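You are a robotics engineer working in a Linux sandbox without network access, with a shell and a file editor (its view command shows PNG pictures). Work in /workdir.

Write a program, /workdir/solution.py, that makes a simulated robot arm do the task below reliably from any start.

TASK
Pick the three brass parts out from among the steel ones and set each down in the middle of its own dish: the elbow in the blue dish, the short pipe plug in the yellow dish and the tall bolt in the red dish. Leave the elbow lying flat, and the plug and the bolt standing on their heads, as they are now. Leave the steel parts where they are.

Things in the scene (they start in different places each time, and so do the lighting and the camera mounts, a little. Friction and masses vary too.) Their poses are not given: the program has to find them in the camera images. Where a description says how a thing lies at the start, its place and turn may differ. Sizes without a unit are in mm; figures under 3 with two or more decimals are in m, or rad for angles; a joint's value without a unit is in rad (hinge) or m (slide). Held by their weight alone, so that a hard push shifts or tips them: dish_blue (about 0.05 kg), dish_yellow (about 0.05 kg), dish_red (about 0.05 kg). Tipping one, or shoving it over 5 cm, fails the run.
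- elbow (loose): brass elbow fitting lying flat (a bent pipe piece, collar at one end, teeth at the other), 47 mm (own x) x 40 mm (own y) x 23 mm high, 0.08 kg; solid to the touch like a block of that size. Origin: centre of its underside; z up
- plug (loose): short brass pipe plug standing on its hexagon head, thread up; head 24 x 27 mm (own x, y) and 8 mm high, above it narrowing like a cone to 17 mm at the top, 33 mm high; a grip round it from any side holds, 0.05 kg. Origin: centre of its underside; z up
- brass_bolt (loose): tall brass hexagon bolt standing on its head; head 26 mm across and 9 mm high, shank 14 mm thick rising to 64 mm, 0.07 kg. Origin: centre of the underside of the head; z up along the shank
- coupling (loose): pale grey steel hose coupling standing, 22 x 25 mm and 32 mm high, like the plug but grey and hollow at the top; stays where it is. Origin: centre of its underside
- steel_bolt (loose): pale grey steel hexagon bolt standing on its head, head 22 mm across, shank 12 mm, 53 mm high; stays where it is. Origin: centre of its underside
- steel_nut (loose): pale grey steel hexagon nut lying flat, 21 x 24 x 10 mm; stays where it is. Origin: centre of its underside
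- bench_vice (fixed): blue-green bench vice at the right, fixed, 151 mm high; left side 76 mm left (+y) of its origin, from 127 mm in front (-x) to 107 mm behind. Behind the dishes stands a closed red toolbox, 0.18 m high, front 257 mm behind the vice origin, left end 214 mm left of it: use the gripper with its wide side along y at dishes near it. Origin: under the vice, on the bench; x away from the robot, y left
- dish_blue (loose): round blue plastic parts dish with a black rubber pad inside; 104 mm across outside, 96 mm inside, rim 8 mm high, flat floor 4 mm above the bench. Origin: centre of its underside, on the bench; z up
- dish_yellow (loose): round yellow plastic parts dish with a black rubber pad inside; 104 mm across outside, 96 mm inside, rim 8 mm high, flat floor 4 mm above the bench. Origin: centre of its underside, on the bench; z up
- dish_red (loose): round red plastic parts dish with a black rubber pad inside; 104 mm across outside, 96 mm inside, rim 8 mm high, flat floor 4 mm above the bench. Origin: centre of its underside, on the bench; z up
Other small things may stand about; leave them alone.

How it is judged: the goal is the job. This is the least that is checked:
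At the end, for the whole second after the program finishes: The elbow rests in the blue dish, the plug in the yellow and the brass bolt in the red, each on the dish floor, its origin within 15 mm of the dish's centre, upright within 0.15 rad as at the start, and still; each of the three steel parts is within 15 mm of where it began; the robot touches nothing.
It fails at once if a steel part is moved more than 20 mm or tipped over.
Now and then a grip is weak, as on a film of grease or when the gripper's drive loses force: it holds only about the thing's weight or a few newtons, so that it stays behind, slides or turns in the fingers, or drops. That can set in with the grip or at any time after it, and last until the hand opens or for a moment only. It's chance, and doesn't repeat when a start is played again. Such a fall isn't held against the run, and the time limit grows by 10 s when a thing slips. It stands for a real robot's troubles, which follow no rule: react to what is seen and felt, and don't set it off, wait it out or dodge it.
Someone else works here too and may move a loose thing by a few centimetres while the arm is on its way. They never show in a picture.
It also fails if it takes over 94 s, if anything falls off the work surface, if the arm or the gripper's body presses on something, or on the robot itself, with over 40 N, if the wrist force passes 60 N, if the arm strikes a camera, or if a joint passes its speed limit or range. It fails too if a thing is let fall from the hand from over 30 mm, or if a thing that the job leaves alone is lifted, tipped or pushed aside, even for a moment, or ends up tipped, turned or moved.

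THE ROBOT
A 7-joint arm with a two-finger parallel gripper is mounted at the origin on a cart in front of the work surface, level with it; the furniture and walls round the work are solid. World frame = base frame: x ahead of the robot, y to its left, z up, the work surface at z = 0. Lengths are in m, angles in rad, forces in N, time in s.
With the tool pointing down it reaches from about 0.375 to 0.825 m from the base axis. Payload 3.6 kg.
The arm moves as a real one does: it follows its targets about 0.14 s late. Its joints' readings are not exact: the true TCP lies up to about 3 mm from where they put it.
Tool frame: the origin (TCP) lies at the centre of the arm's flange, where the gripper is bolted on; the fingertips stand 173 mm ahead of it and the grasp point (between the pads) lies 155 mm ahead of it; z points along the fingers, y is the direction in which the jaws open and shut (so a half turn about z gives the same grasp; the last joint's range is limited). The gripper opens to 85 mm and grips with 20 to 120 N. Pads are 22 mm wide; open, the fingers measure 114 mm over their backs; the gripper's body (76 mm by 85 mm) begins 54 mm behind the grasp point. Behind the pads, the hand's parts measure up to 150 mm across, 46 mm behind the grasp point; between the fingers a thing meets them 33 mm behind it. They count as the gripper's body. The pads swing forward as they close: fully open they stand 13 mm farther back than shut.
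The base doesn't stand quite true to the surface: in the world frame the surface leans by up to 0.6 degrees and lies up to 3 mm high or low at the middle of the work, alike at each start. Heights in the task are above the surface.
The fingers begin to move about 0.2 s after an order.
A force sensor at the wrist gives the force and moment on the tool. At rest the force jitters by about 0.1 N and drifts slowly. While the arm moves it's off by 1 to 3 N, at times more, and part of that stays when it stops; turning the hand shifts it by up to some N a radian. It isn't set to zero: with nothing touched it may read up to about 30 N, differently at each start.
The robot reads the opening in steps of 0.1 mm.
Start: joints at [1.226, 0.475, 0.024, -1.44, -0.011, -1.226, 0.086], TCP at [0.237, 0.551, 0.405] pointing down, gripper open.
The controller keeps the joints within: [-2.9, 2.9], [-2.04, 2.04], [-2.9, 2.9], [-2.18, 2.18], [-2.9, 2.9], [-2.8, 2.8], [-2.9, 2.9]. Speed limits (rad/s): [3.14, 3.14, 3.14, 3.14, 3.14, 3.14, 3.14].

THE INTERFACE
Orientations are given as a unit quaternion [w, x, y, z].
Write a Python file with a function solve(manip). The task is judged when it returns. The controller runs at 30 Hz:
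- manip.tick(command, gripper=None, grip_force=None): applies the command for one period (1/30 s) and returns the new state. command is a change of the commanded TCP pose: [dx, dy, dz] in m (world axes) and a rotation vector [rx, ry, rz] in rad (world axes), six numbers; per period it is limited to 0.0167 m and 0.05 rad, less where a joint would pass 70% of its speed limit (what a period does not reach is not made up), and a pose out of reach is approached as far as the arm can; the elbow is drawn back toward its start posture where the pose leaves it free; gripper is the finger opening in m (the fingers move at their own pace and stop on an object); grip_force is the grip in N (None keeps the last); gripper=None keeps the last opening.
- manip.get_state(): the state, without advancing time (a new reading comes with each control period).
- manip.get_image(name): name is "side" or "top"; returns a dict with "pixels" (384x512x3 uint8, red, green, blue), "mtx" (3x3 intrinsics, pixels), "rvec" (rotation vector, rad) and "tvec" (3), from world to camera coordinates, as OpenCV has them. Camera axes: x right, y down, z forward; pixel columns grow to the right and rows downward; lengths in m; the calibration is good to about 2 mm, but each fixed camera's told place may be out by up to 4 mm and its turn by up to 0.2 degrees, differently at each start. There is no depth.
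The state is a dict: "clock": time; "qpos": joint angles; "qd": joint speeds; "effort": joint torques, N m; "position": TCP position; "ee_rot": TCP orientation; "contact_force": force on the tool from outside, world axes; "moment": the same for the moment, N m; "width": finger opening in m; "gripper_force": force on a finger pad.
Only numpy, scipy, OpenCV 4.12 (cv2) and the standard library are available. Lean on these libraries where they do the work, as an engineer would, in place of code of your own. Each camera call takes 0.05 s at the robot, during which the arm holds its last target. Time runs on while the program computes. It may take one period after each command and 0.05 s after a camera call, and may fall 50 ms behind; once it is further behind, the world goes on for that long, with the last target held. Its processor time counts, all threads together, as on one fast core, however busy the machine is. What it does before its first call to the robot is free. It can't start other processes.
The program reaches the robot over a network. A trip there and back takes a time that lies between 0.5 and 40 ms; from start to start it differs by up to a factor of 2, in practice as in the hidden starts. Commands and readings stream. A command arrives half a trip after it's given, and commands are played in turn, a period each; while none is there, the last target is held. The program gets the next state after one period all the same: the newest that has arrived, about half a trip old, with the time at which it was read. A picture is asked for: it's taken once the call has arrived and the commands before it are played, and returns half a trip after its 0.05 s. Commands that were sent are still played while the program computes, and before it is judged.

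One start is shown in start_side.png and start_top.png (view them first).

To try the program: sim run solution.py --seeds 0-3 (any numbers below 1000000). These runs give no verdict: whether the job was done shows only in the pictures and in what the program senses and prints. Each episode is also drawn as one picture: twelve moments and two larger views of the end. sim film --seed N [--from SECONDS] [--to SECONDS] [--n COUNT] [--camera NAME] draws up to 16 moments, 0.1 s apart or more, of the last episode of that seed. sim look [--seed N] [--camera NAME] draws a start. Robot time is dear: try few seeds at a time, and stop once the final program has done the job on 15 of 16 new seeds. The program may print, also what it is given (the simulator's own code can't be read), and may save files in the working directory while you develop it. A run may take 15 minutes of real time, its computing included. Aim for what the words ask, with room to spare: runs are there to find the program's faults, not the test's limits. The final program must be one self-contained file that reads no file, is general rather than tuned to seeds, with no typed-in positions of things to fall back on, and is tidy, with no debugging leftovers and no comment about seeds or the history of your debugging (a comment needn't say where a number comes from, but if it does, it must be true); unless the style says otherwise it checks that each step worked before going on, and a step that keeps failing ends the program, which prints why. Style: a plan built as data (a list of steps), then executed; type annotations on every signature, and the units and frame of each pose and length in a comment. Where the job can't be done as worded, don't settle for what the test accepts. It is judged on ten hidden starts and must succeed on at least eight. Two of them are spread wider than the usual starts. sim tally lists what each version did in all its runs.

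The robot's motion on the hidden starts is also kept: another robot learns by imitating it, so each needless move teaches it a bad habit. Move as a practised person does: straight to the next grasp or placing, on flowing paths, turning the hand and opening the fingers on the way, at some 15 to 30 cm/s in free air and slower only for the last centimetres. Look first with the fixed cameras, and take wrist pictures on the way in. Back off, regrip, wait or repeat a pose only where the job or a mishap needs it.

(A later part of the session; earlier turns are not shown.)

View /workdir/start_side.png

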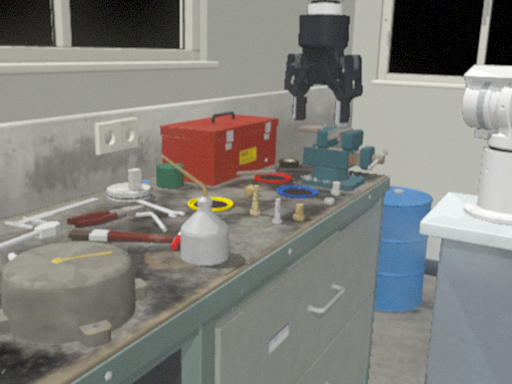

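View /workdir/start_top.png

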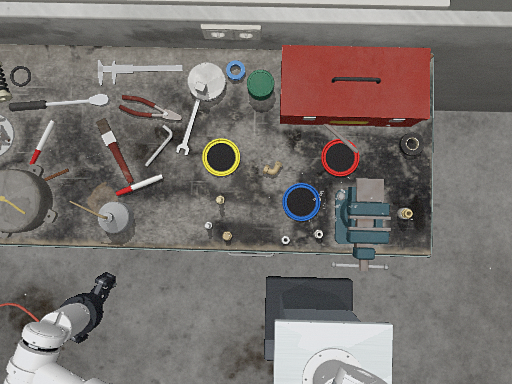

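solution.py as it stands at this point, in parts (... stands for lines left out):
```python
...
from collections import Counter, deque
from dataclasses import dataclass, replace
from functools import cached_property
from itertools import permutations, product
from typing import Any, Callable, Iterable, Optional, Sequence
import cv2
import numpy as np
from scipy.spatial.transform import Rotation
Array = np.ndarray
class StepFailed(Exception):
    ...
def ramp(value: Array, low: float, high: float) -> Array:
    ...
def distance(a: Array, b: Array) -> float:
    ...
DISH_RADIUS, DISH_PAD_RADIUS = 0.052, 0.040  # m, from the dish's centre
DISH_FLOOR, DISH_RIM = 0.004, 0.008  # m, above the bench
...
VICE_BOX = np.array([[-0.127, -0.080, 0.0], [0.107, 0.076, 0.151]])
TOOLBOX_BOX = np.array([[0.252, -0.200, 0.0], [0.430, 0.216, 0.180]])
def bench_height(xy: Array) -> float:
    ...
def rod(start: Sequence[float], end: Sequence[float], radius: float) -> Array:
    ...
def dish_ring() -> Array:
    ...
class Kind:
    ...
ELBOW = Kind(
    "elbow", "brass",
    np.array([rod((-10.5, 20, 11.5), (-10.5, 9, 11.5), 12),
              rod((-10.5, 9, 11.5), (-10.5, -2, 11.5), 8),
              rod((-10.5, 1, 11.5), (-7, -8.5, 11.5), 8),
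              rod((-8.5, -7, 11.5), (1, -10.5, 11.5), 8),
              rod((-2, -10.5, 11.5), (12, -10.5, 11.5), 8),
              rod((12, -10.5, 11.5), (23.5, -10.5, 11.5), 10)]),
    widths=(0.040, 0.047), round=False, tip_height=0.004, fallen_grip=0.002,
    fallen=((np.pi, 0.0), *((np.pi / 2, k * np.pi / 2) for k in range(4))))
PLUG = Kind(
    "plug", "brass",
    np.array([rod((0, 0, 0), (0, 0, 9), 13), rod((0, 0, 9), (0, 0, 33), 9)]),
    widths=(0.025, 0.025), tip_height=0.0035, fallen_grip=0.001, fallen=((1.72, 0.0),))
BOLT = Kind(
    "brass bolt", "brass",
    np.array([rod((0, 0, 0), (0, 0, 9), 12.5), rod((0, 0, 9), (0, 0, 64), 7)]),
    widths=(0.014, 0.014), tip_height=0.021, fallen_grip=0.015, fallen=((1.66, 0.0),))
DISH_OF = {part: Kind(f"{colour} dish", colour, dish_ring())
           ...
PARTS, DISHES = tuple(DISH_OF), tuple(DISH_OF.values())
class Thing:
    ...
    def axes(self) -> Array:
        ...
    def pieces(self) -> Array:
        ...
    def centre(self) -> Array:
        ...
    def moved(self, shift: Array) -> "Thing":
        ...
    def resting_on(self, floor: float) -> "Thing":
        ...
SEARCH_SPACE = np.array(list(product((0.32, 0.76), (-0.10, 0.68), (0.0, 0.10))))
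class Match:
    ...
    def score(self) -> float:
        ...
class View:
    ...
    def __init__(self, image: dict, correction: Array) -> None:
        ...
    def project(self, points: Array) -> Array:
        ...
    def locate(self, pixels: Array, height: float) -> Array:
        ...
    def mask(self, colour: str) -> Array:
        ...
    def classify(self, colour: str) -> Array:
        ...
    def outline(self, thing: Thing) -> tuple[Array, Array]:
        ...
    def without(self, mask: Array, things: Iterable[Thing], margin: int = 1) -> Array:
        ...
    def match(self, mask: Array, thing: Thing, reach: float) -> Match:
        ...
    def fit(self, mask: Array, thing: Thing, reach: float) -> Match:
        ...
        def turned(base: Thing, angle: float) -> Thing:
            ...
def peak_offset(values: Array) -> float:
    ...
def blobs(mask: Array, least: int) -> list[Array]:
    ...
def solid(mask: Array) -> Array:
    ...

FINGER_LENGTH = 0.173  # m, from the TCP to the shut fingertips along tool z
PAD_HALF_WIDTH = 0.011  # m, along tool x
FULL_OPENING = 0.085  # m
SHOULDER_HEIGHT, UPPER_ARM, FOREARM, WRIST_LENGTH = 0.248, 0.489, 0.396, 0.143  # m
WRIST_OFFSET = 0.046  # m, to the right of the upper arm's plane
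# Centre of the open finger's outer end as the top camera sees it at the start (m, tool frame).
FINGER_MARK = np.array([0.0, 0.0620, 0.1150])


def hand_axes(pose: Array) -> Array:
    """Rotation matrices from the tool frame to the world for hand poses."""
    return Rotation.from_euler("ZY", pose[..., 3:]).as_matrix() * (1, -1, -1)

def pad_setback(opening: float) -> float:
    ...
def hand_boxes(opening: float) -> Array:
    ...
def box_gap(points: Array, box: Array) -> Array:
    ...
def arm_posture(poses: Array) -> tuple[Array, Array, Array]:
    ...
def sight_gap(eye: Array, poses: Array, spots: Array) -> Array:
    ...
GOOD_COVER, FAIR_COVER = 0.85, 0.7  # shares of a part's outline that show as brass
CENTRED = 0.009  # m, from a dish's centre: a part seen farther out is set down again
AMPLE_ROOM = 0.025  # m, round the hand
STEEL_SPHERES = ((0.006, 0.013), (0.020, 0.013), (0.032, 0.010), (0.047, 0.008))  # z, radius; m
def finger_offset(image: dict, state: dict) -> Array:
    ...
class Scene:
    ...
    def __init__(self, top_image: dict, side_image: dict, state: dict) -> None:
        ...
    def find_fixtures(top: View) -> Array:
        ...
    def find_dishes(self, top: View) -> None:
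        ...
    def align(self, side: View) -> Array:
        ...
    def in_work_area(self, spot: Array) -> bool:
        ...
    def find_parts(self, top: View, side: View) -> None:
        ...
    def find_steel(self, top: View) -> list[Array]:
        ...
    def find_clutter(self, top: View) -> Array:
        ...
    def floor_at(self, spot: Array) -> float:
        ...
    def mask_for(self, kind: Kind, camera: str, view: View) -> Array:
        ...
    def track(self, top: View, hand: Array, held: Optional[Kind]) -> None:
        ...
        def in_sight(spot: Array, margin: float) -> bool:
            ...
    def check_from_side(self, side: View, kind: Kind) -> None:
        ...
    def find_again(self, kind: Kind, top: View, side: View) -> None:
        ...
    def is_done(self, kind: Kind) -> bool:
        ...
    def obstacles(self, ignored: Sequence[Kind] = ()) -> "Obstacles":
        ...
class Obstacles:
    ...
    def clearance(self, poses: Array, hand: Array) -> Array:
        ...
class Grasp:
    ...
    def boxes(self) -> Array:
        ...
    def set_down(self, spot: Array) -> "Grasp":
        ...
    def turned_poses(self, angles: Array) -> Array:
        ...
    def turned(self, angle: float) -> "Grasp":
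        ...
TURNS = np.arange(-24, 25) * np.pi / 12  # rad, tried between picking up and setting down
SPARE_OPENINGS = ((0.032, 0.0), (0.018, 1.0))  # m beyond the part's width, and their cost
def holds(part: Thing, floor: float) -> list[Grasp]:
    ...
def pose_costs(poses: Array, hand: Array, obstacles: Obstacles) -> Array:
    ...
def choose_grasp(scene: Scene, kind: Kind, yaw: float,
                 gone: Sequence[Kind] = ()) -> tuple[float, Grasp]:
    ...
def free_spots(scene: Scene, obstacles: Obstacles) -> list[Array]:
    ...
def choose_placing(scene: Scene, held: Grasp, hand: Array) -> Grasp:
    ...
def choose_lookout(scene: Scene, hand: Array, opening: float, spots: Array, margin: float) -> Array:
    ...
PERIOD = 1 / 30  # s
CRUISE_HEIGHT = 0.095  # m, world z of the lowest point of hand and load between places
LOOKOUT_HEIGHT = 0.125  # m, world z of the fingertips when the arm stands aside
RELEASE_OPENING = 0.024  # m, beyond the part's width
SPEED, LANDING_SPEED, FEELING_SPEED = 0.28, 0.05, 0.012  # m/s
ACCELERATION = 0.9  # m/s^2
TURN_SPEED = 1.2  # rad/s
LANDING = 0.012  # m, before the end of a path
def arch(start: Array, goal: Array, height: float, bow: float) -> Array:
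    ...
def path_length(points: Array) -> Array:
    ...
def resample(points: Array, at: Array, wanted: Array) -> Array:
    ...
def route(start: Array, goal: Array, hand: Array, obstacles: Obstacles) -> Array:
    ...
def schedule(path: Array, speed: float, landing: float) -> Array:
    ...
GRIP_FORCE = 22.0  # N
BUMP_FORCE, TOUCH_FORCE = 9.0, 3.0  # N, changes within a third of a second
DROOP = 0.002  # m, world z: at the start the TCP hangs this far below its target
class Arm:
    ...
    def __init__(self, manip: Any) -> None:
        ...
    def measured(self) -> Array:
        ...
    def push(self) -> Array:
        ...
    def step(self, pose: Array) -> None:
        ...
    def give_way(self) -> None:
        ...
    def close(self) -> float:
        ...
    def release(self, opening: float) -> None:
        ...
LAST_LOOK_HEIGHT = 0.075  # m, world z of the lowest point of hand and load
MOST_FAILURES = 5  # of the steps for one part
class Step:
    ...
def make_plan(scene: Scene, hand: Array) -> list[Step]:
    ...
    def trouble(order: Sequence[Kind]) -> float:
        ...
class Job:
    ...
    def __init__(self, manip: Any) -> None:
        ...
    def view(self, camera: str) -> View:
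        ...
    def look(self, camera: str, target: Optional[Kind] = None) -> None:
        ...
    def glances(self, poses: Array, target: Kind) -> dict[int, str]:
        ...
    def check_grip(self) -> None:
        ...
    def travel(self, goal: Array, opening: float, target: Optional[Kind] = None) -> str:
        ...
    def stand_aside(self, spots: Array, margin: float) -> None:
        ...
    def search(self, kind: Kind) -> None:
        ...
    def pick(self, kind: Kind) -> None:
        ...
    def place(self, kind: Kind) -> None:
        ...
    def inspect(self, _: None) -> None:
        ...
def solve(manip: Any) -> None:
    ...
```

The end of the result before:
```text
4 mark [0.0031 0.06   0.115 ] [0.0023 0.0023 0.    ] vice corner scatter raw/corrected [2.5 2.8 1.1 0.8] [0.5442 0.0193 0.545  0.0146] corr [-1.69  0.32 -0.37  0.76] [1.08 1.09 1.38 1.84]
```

```bash
cd /workdir; sed -i 's/np.array(\[0.0, 0.0620, 0.1150\])/np.array([0.0031, 0.0600, 0.1150])/' solution.py; cat > go.sh <<'E'
cat solution.py hook.py $2 > dev.py; sim run dev.py --seeds $1
E
sh go.sh 0-2
```

```text
seed 0: ran (16.47 s, 0.06 s of it while the program computed)
  peaks (forces smoothed over 0.04 s; joint_speed as a share of its limit): {'wrist_N': 24.07, 'joint_speed': 0.32}
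  printed:
    corr {'top': array([-0.094, -1.229]), 'side': array([-0.567,  2.682])} steel 3 elbow(415,200,-1 h0.57 l0.00 s0.0) plug(475,138,-1 h0.00 l0.00 s0.0) brass bolt(506,422,0 h0.00 l0.00 s0.0)
    0.00-2.12 brass bolt [0.506 0.422 0.021 1.047 0.   ] 0.046 arrived
      closed 13.0 F 24.3 err [ 0.8  0.9 -0.1]
    2.62-4.93 red dish [ 0.58   0.073  0.025  1.048 -0.002] 0.000 arrived
    5.43-7.20 elbow [0.415 0.2   0.003 0.568 0.   ] 0.072 arrived
      closed 39.1 F 23.1 err [ 1.3 -1.5 -0. ]
    7.70-9.30 blue dish [ 0.565  0.181  0.008  0.303 -0.002] 0.000 arrived
    9.80-11.18 plug [0.475 0.138 0.003 0.262 0.   ] 0.057 arrived
      closed 24.4 F 21.5 err [-1.5  1.6  0.1]
    11.68-13.58 yellow dish [0.627 0.318 0.009 0.791 0.002] 0.000 arrived
    14.08-15.02 None [0.627 0.408 0.125 0.791 0.   ] 0.048 arrived
      15.12 track elbow(565,181,4 h0.31 l0.00 s0.0) -> elbow(564,185,4 h0.31 l0.00 s0.0)
    Done: the three brass parts stand in the middle of their dishes.
    rec 1799214201_2739
    OFFSETS mm [3.7, 2.2, 1.1]
seed 1: ran (16.27 s)
  peaks (forces smoothed over 0.04 s; joint_speed as a share of its limit): {'wrist_N': 26.01, 'joint_speed': 0.35}
  printed:
    corr {'top': array([-1.239,  1.386]), 'side': array([ 1.525, -0.679])} steel 3 elbow(491,250,-0 h1.22 l0.00 s0.0) plug(492,139,-1 h0.00 l0.00 s0.0) brass bolt(422,331,-1 h0.00 l0.00 s0.0)
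    0.00-2.04 brass bolt [0.422 0.331 0.02  1.047 0.   ] 0.046 arrived
      closed 13.0 F 24.6 err [ 0.6  1.  -0.1]
    2.54-5.11 red dish [ 0.601 -0.001  0.025 -0.    -0.003] 0.000 arrived
    5.61-7.34 plug [ 0.492  0.139  0.003 -0.262  0.   ] 0.057 arrived
      closed 24.7 F 21.7 err [ 0.1 -0.5 -0.2]
    7.84-9.30 yellow dish [ 0.6    0.175  0.008 -0.784  0.001] 0.000 arrived
    9.80-11.32 elbow [ 0.491  0.249  0.004 -0.354  0.   ] 0.079 arrived
      closed 46.6 F 24.4 err [1.1 0.6 0.3]
      12.28 track brass bolt(600,-1,4 h-1.05 l0.00 s0.0) -> brass bolt(600,2,4 h-1.05 l0.00 s0.0)
    11.82-13.38 blue dish [ 0.622  0.283  0.009 -0.356 -0.003] 0.000 arrived
    13.88-14.82 None [ 0.652  0.373  0.125 -0.356  0.   ] 0.071 arrived
      14.92 new steel [array([0.504, 0.554, 0.02 ])]
    Done: the three brass parts stand in the middle of their dishes.
    rec 1799214199_2740
    OFFSETS mm [1.3, 2.8, 2.8]
seed 2: ran (10.72 s)
  peaks (forces smoothed over 0.04 s; joint_speed as a share of its limit): {'wrist_N': 15.52, 'joint_speed': 0.28}; upsets: ['elbow was moved 19 mm at 0.9 s']
  printed:
    corr {'top': array([-0.326, -0.912]), 'side': array([-1.873,  1.501])} steel 3 elbow(391,377,-1 h4.69 l0.00 s0.0) plug(429,261,-1 h0.00 l0.00 s0.0) brass bolt(476,60,-1 h0.00 l0.00 s0.0)
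      1.26 check_from_side elbow(391,377,-1 h4.69 l0.00 s0.0) -> elbow(407,370,-1 h4.69 l0.00 s0.0)
      1.26 check_from_side lost: ['elbow']
    0.00-1.26 elbow [0.391 0.377 0.003 1.551 0.   ] 0.072 changed
    1.26-1.81 None [0.319 0.45  0.125 1.519 0.   ] 0.072 arrived
      1.91 find_again lost: []
    1.91-3.94 elbow [ 0.408  0.369  0.003 -0.02   0.   ] 0.079 arrived
      closed 46.6 F 25.1 err [ 0.4 -0.  -1.5]
    4.44-7.05 blue dish [ 0.596  0.01   0.007 -0.019  0.   ] 0.000 arrived
    Step 'pick' failed: the fingers cannot get at the brass bolt.
    7.65-8.52 None [ 0.596 -0.05   0.125 -0.019  0.   ] 0.071 arrived
      8.62 track elbow(596,10,4 h4.69 l0.00 s0.0) -> elbow(598,13,4 h4.69 l0.00 s0.0)
      8.62 find_again lost: []
    Step 'pick' failed: the fingers cannot get at the brass bolt.
    8.62-8.75 None [ 0.596 -0.05   0.125 -0.019  0.   ] 0.071 arrived
      8.85 find_again lost: []
    Step 'pick' failed: the fingers cannot get at the brass bolt.
    8.85-8.98 None [ 0.596 -0.05   0.125 -0.019  0.   ] 0.071 arrived
      9.08 find_again lost: []
    Step 'pick' failed: the fingers cannot get at the brass bolt.
    9.08-9.22 None [ 0.596 -0.05   0.125 -0.019  0.   ] 0.071 arrived
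      9.32 find_again lost: []
    Step 'pick' failed: the fingers cannot get at the brass bolt.
    Giving up: it keeps failing.
    rec 1799214199_2743
    OFFSETS mm [3.7, 166.6, 183.8]
seed 0 drawn, picture: /workdir/pics/film_8_0.png
seed 1 drawn, picture: /workdir/pics/film_8_1.png
seed 2 drawn, picture: /workdir/pics/film_8_2.png
3 run
```

View /workdir/pics/film_8_1.png

```bash
cd /workdir; cat > plot.py <<'E'
import pickle,sys,numpy as np,cv2
from scipy.spatial.transform import Rotation as Ro
s0,log,pics=pickle.load(open(f'data/r_{sys.argv[1]}.pkl','rb'))
t=np.array([l[0]['clock'] for l in log]); g=lambda k:np.array([l[0][k] for l in log])
P=g('position')+Ro.from_quat(np.roll(g('ee_rot'),-1,1)).apply([0,0,.173]); F=g('contact_force'); F=F-F[0]
v=np.r_[0,np.linalg.norm(np.diff(P,axis=0),axis=1)/np.maximum(np.diff(t),1e-3)]
a,b=(float(sys.argv[2]),float(sys.argv[3])) if len(sys.argv)>2 else (0,t[-1])
W=1800;rows=[]
for name,ys,lo,hi in[('speed, z',[v,P[:,2]],0,.35),('F',F.T,-15,30),('width mm, grip N',[g('width')*1e3,g('gripper_force')],0,90)]:
    im=np.full((220,W,3),255,np.uint8)
    for s in range(int(a),int(b)+1): x=int((s-a)/(b-a)*W); cv2.line(im,(x,0),(x,220),(220,)*3); cv2.putText(im,str(s),(x,215),0,.4,(0,0,0))
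    for n,tt,_ in pics: x=int((tt-a)/(b-a)*W); cv2.line(im,(x,0),(x,220),(0,200,255) if n=='top' else (255,0,255))
    for y,c in zip(ys,[(0,0,220),(0,160,0),(220,0,0)]): cv2.polylines(im,[np.c_[(t-a)/(b-a)*W,220-(y-lo)/(hi-lo)*220].astype(np.int32)],False,c,1,16)
    cv2.putText(im,f'{name} {lo}..{hi}',(5,15),0,.5,(0,0,0)); im[-1]=0; rows.append(im)
ps=[p for p in pics if a<=p[1]<=b][:20]; T=[]
for n,tt,im in ps:
    c=cv2.resize(im['pixels'][100:280,140:410,::-1],(450,300),interpolation=cv2.INTER_CUBIC); cv2.putText(c,'%.2f'%tt,(5,20),0,.7,(0,255,0),2); T.append(c)
while len(T)%4: T.append(T[0]*0)
cv2.imwrite('v.png',np.vstack(rows+[np.hstack(T[i:i+4]) for i in range(0,len(T),4)]))
E
python3 plot.py 1799214199_2740
```

View /workdir/v.png

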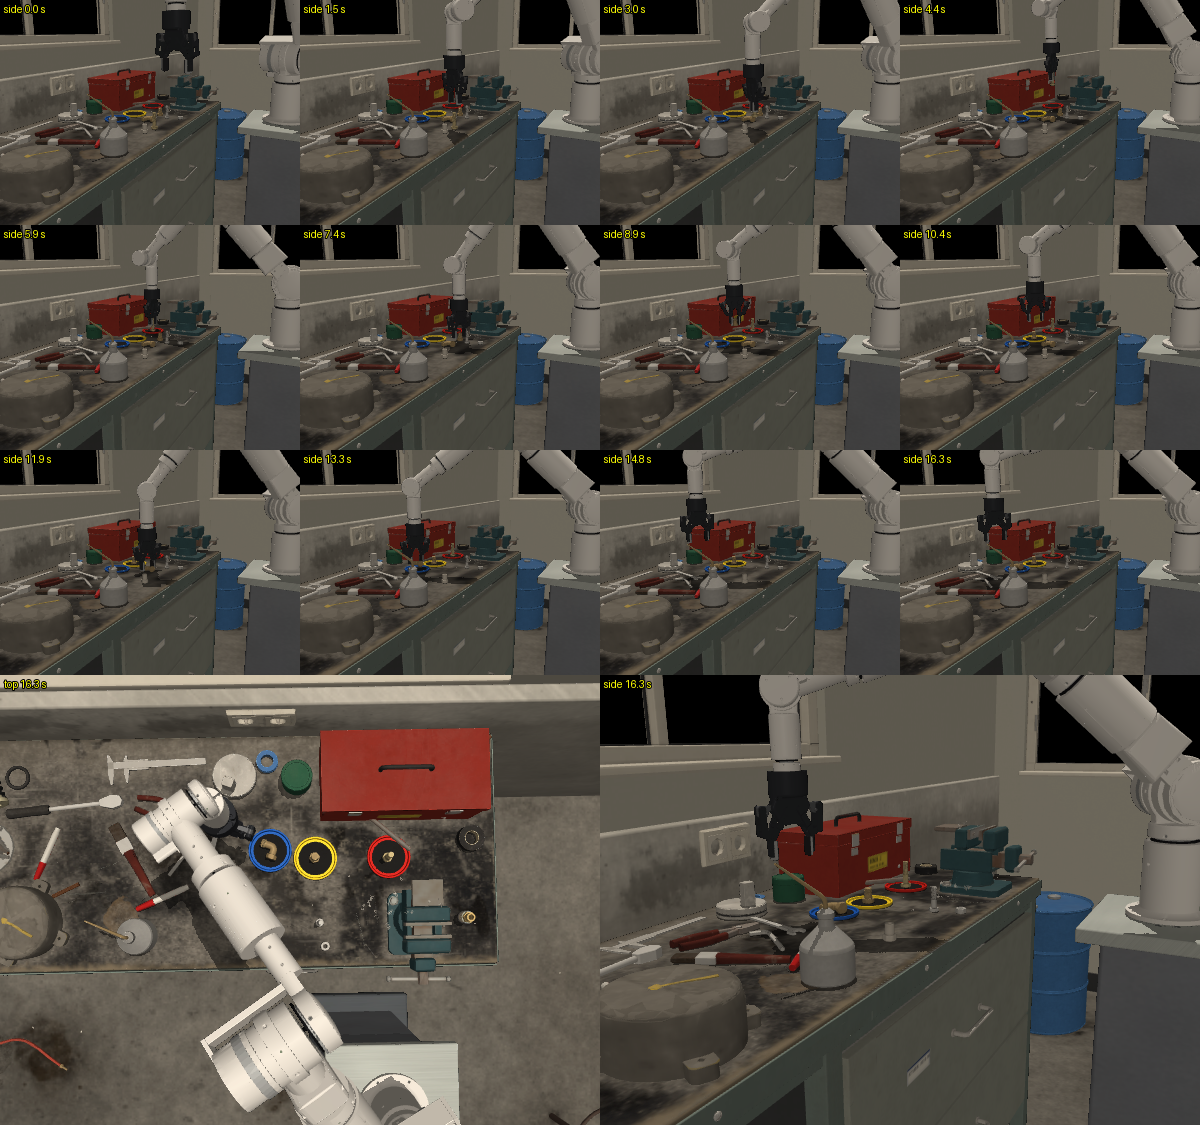

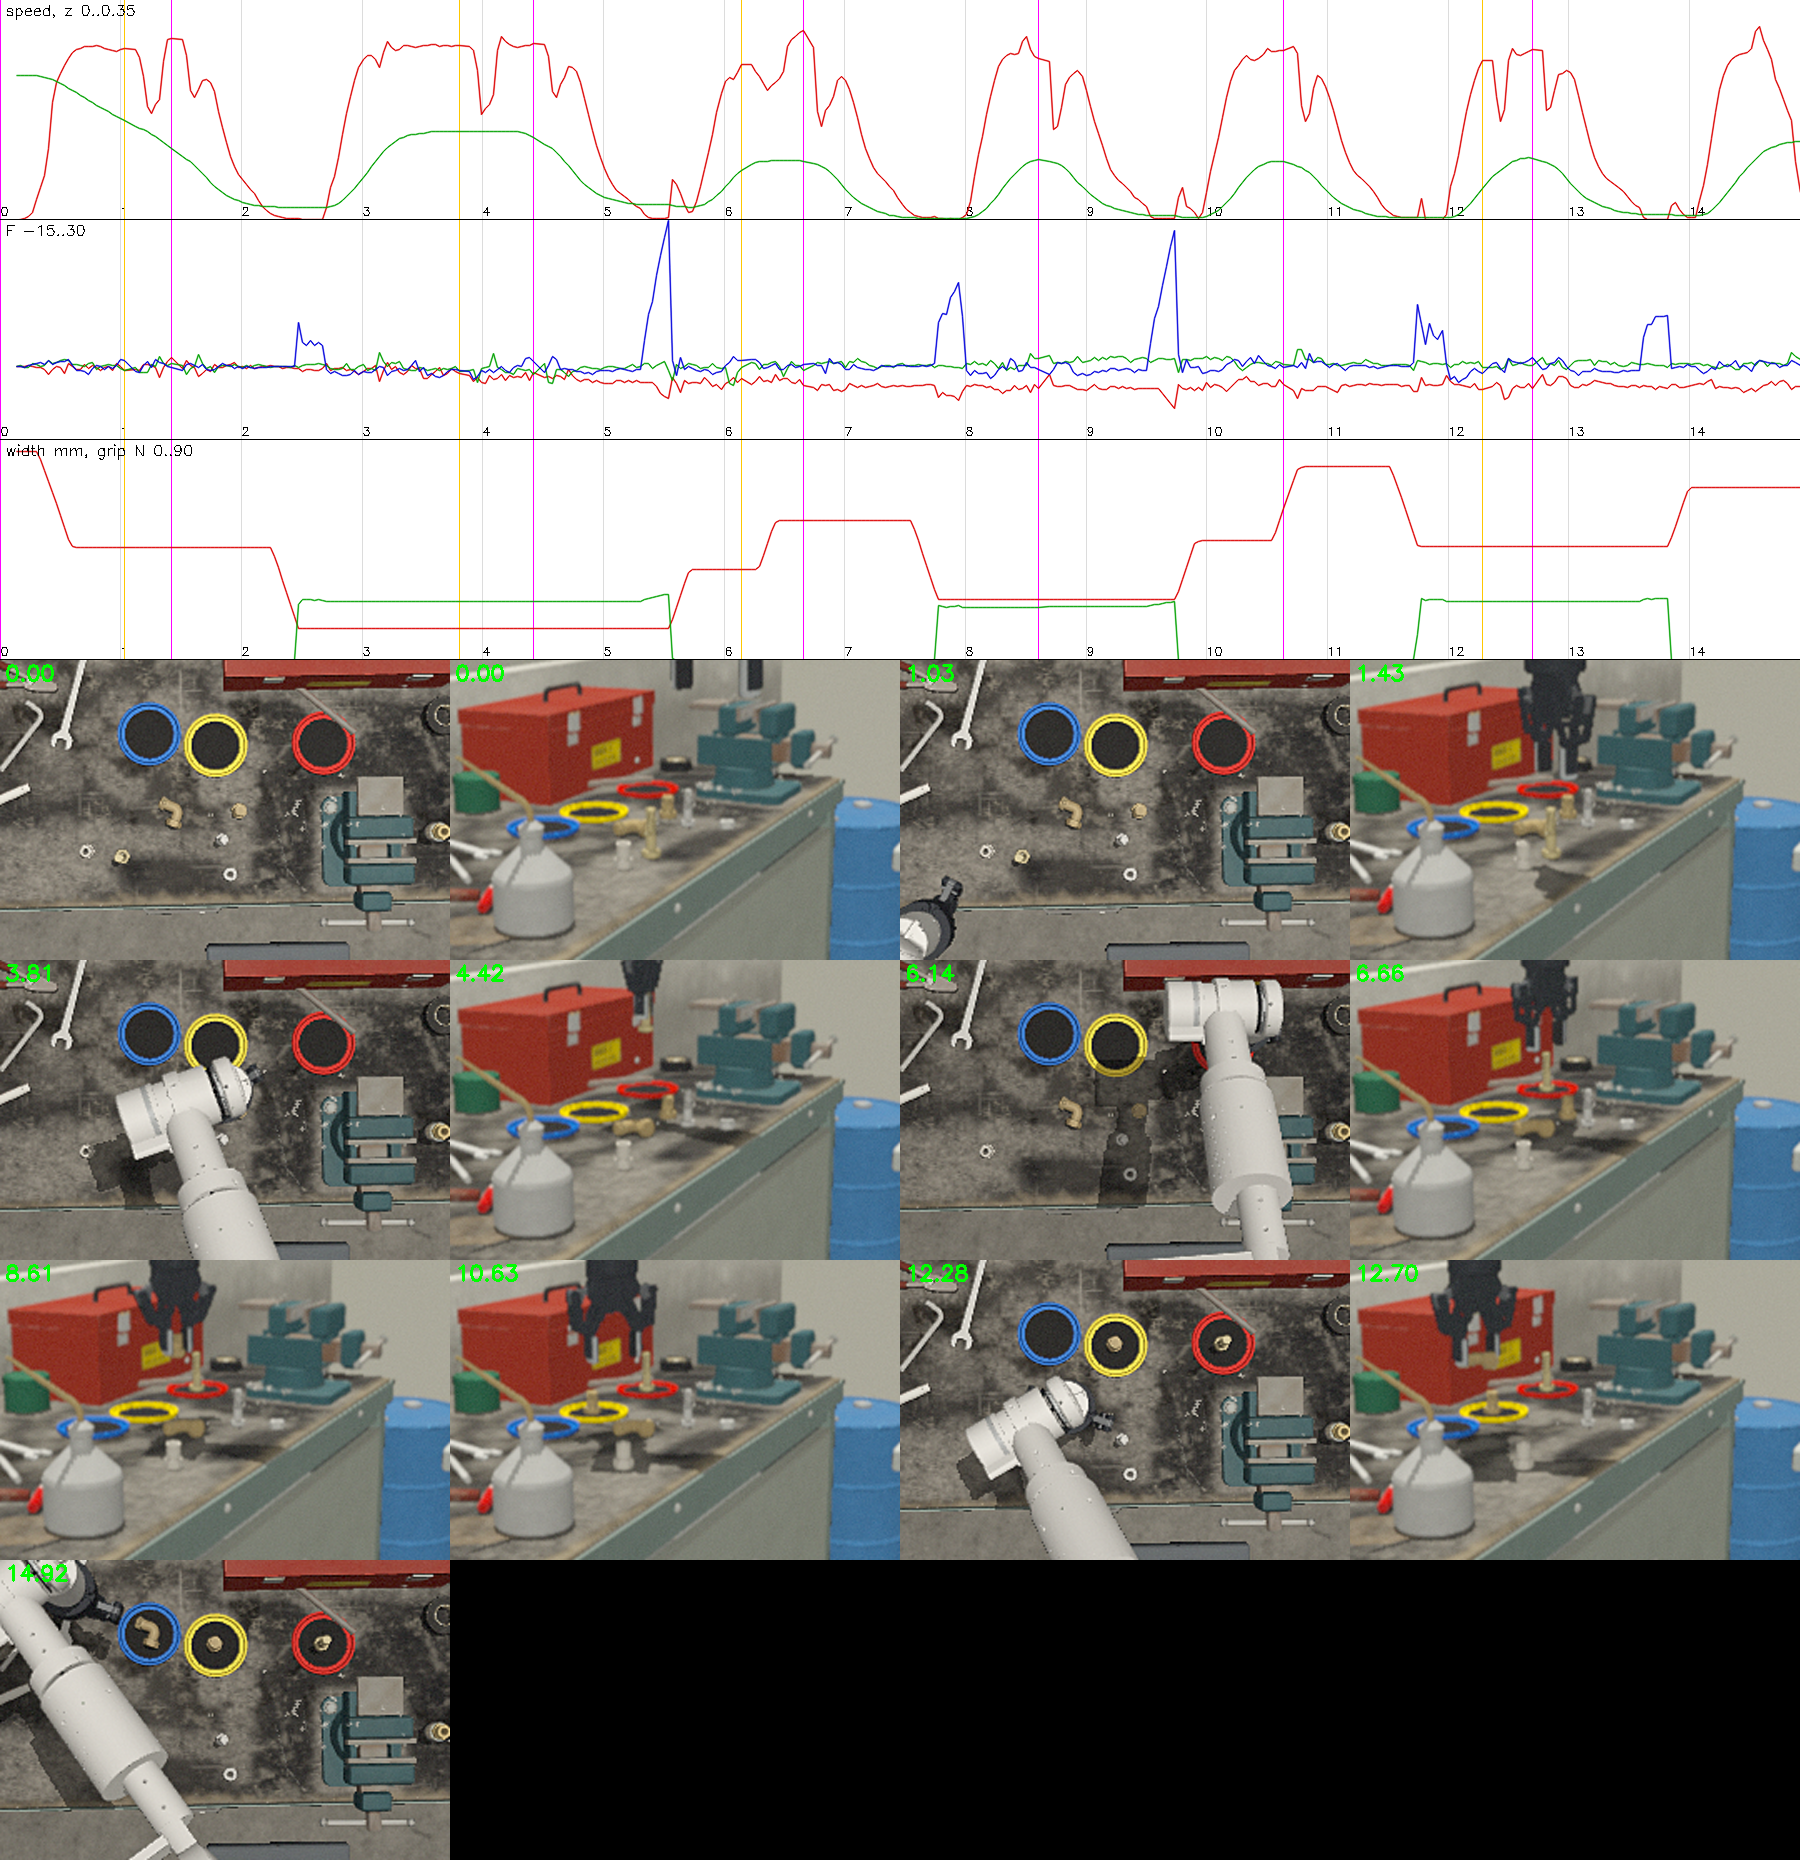

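```bash
cd /workdir; cat solution.py > probe2.py; cat >> probe2.py <<'E'
def solve(m):
    j=Job(m); a=j.arm; o=j.scene.fixtures[0,0]-VICE_BOX[0]; print('origin',o)
    a.opening=0.
    def go(p):
        for q in schedule(np.linspace(a.pose,p,60),0,0): a.step(q)
        for _ in range(10): a.step(a.pose)
    def feel(p,d,n):
        p=np.array(p,float); go(np.r_[a.pose[:2],.21,a.pose[3:]]+1e-4); go(np.r_[p[:2],.21,p[3:]]); go(p)
        for i in range(n):
            a.step(a.pose+np.r_[d,0,0,0]*.0005)
            if np.linalg.norm(a.push())>3.5: break
        print(p,d,i<n-1,'rel',(a.measured()[:3]-o).round(4),a.push().round(1),a.state['moment'].round(2)); a.give_way(); go(p); print('   ',a.state['moment'].round(2))
    feel([.45,.075,.015,np.pi/2,0],[0,-1],110)
    feel([.61,.0,.02,0,0],[-1,0],130)
    feel([.62,.0,.02,0,0],[1,0],90)
E
sim run probe2.py --seeds 8
```

```text
seed 8: ran (26.4 s)
  peaks (forces smoothed over 0.04 s; joint_speed as a share of its limit): {'wrist_N': 12.28, 'joint_speed': 0.32}; upsets: ['elbow was moved 16 mm at 3.8 s']
  printed:
    origin [ 0.43573474 -0.05686627  0.        ]
    [0.45       0.075      0.015      1.57079633 0.        ] [0, -1] True rel [0.0149 0.0815 0.0147] [-0.1  5.1  1.4] [ 0.15  0.11 -0.04]
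        [-0.15  0.1   0.01]
    [0.61 0.   0.02 0.   0.  ] [-1, 0] True rel [0.1229 0.0579 0.0199] [3.5 1.9 0.7] [ 0.25 -0.08  0.  ]
        [ 0.06  0.15 -0.04]
    [0.62 0.   0.02 0.   0.  ] [1, 0] True rel [0.2143 0.0572 0.0196] [-6.6  0.   4.4] [ 0.12  0.43 -0.04]
        [ 0.1   0.14 -0.04]
seed 8 drawn, picture: /workdir/pics/film_9_8.png
1 run
```

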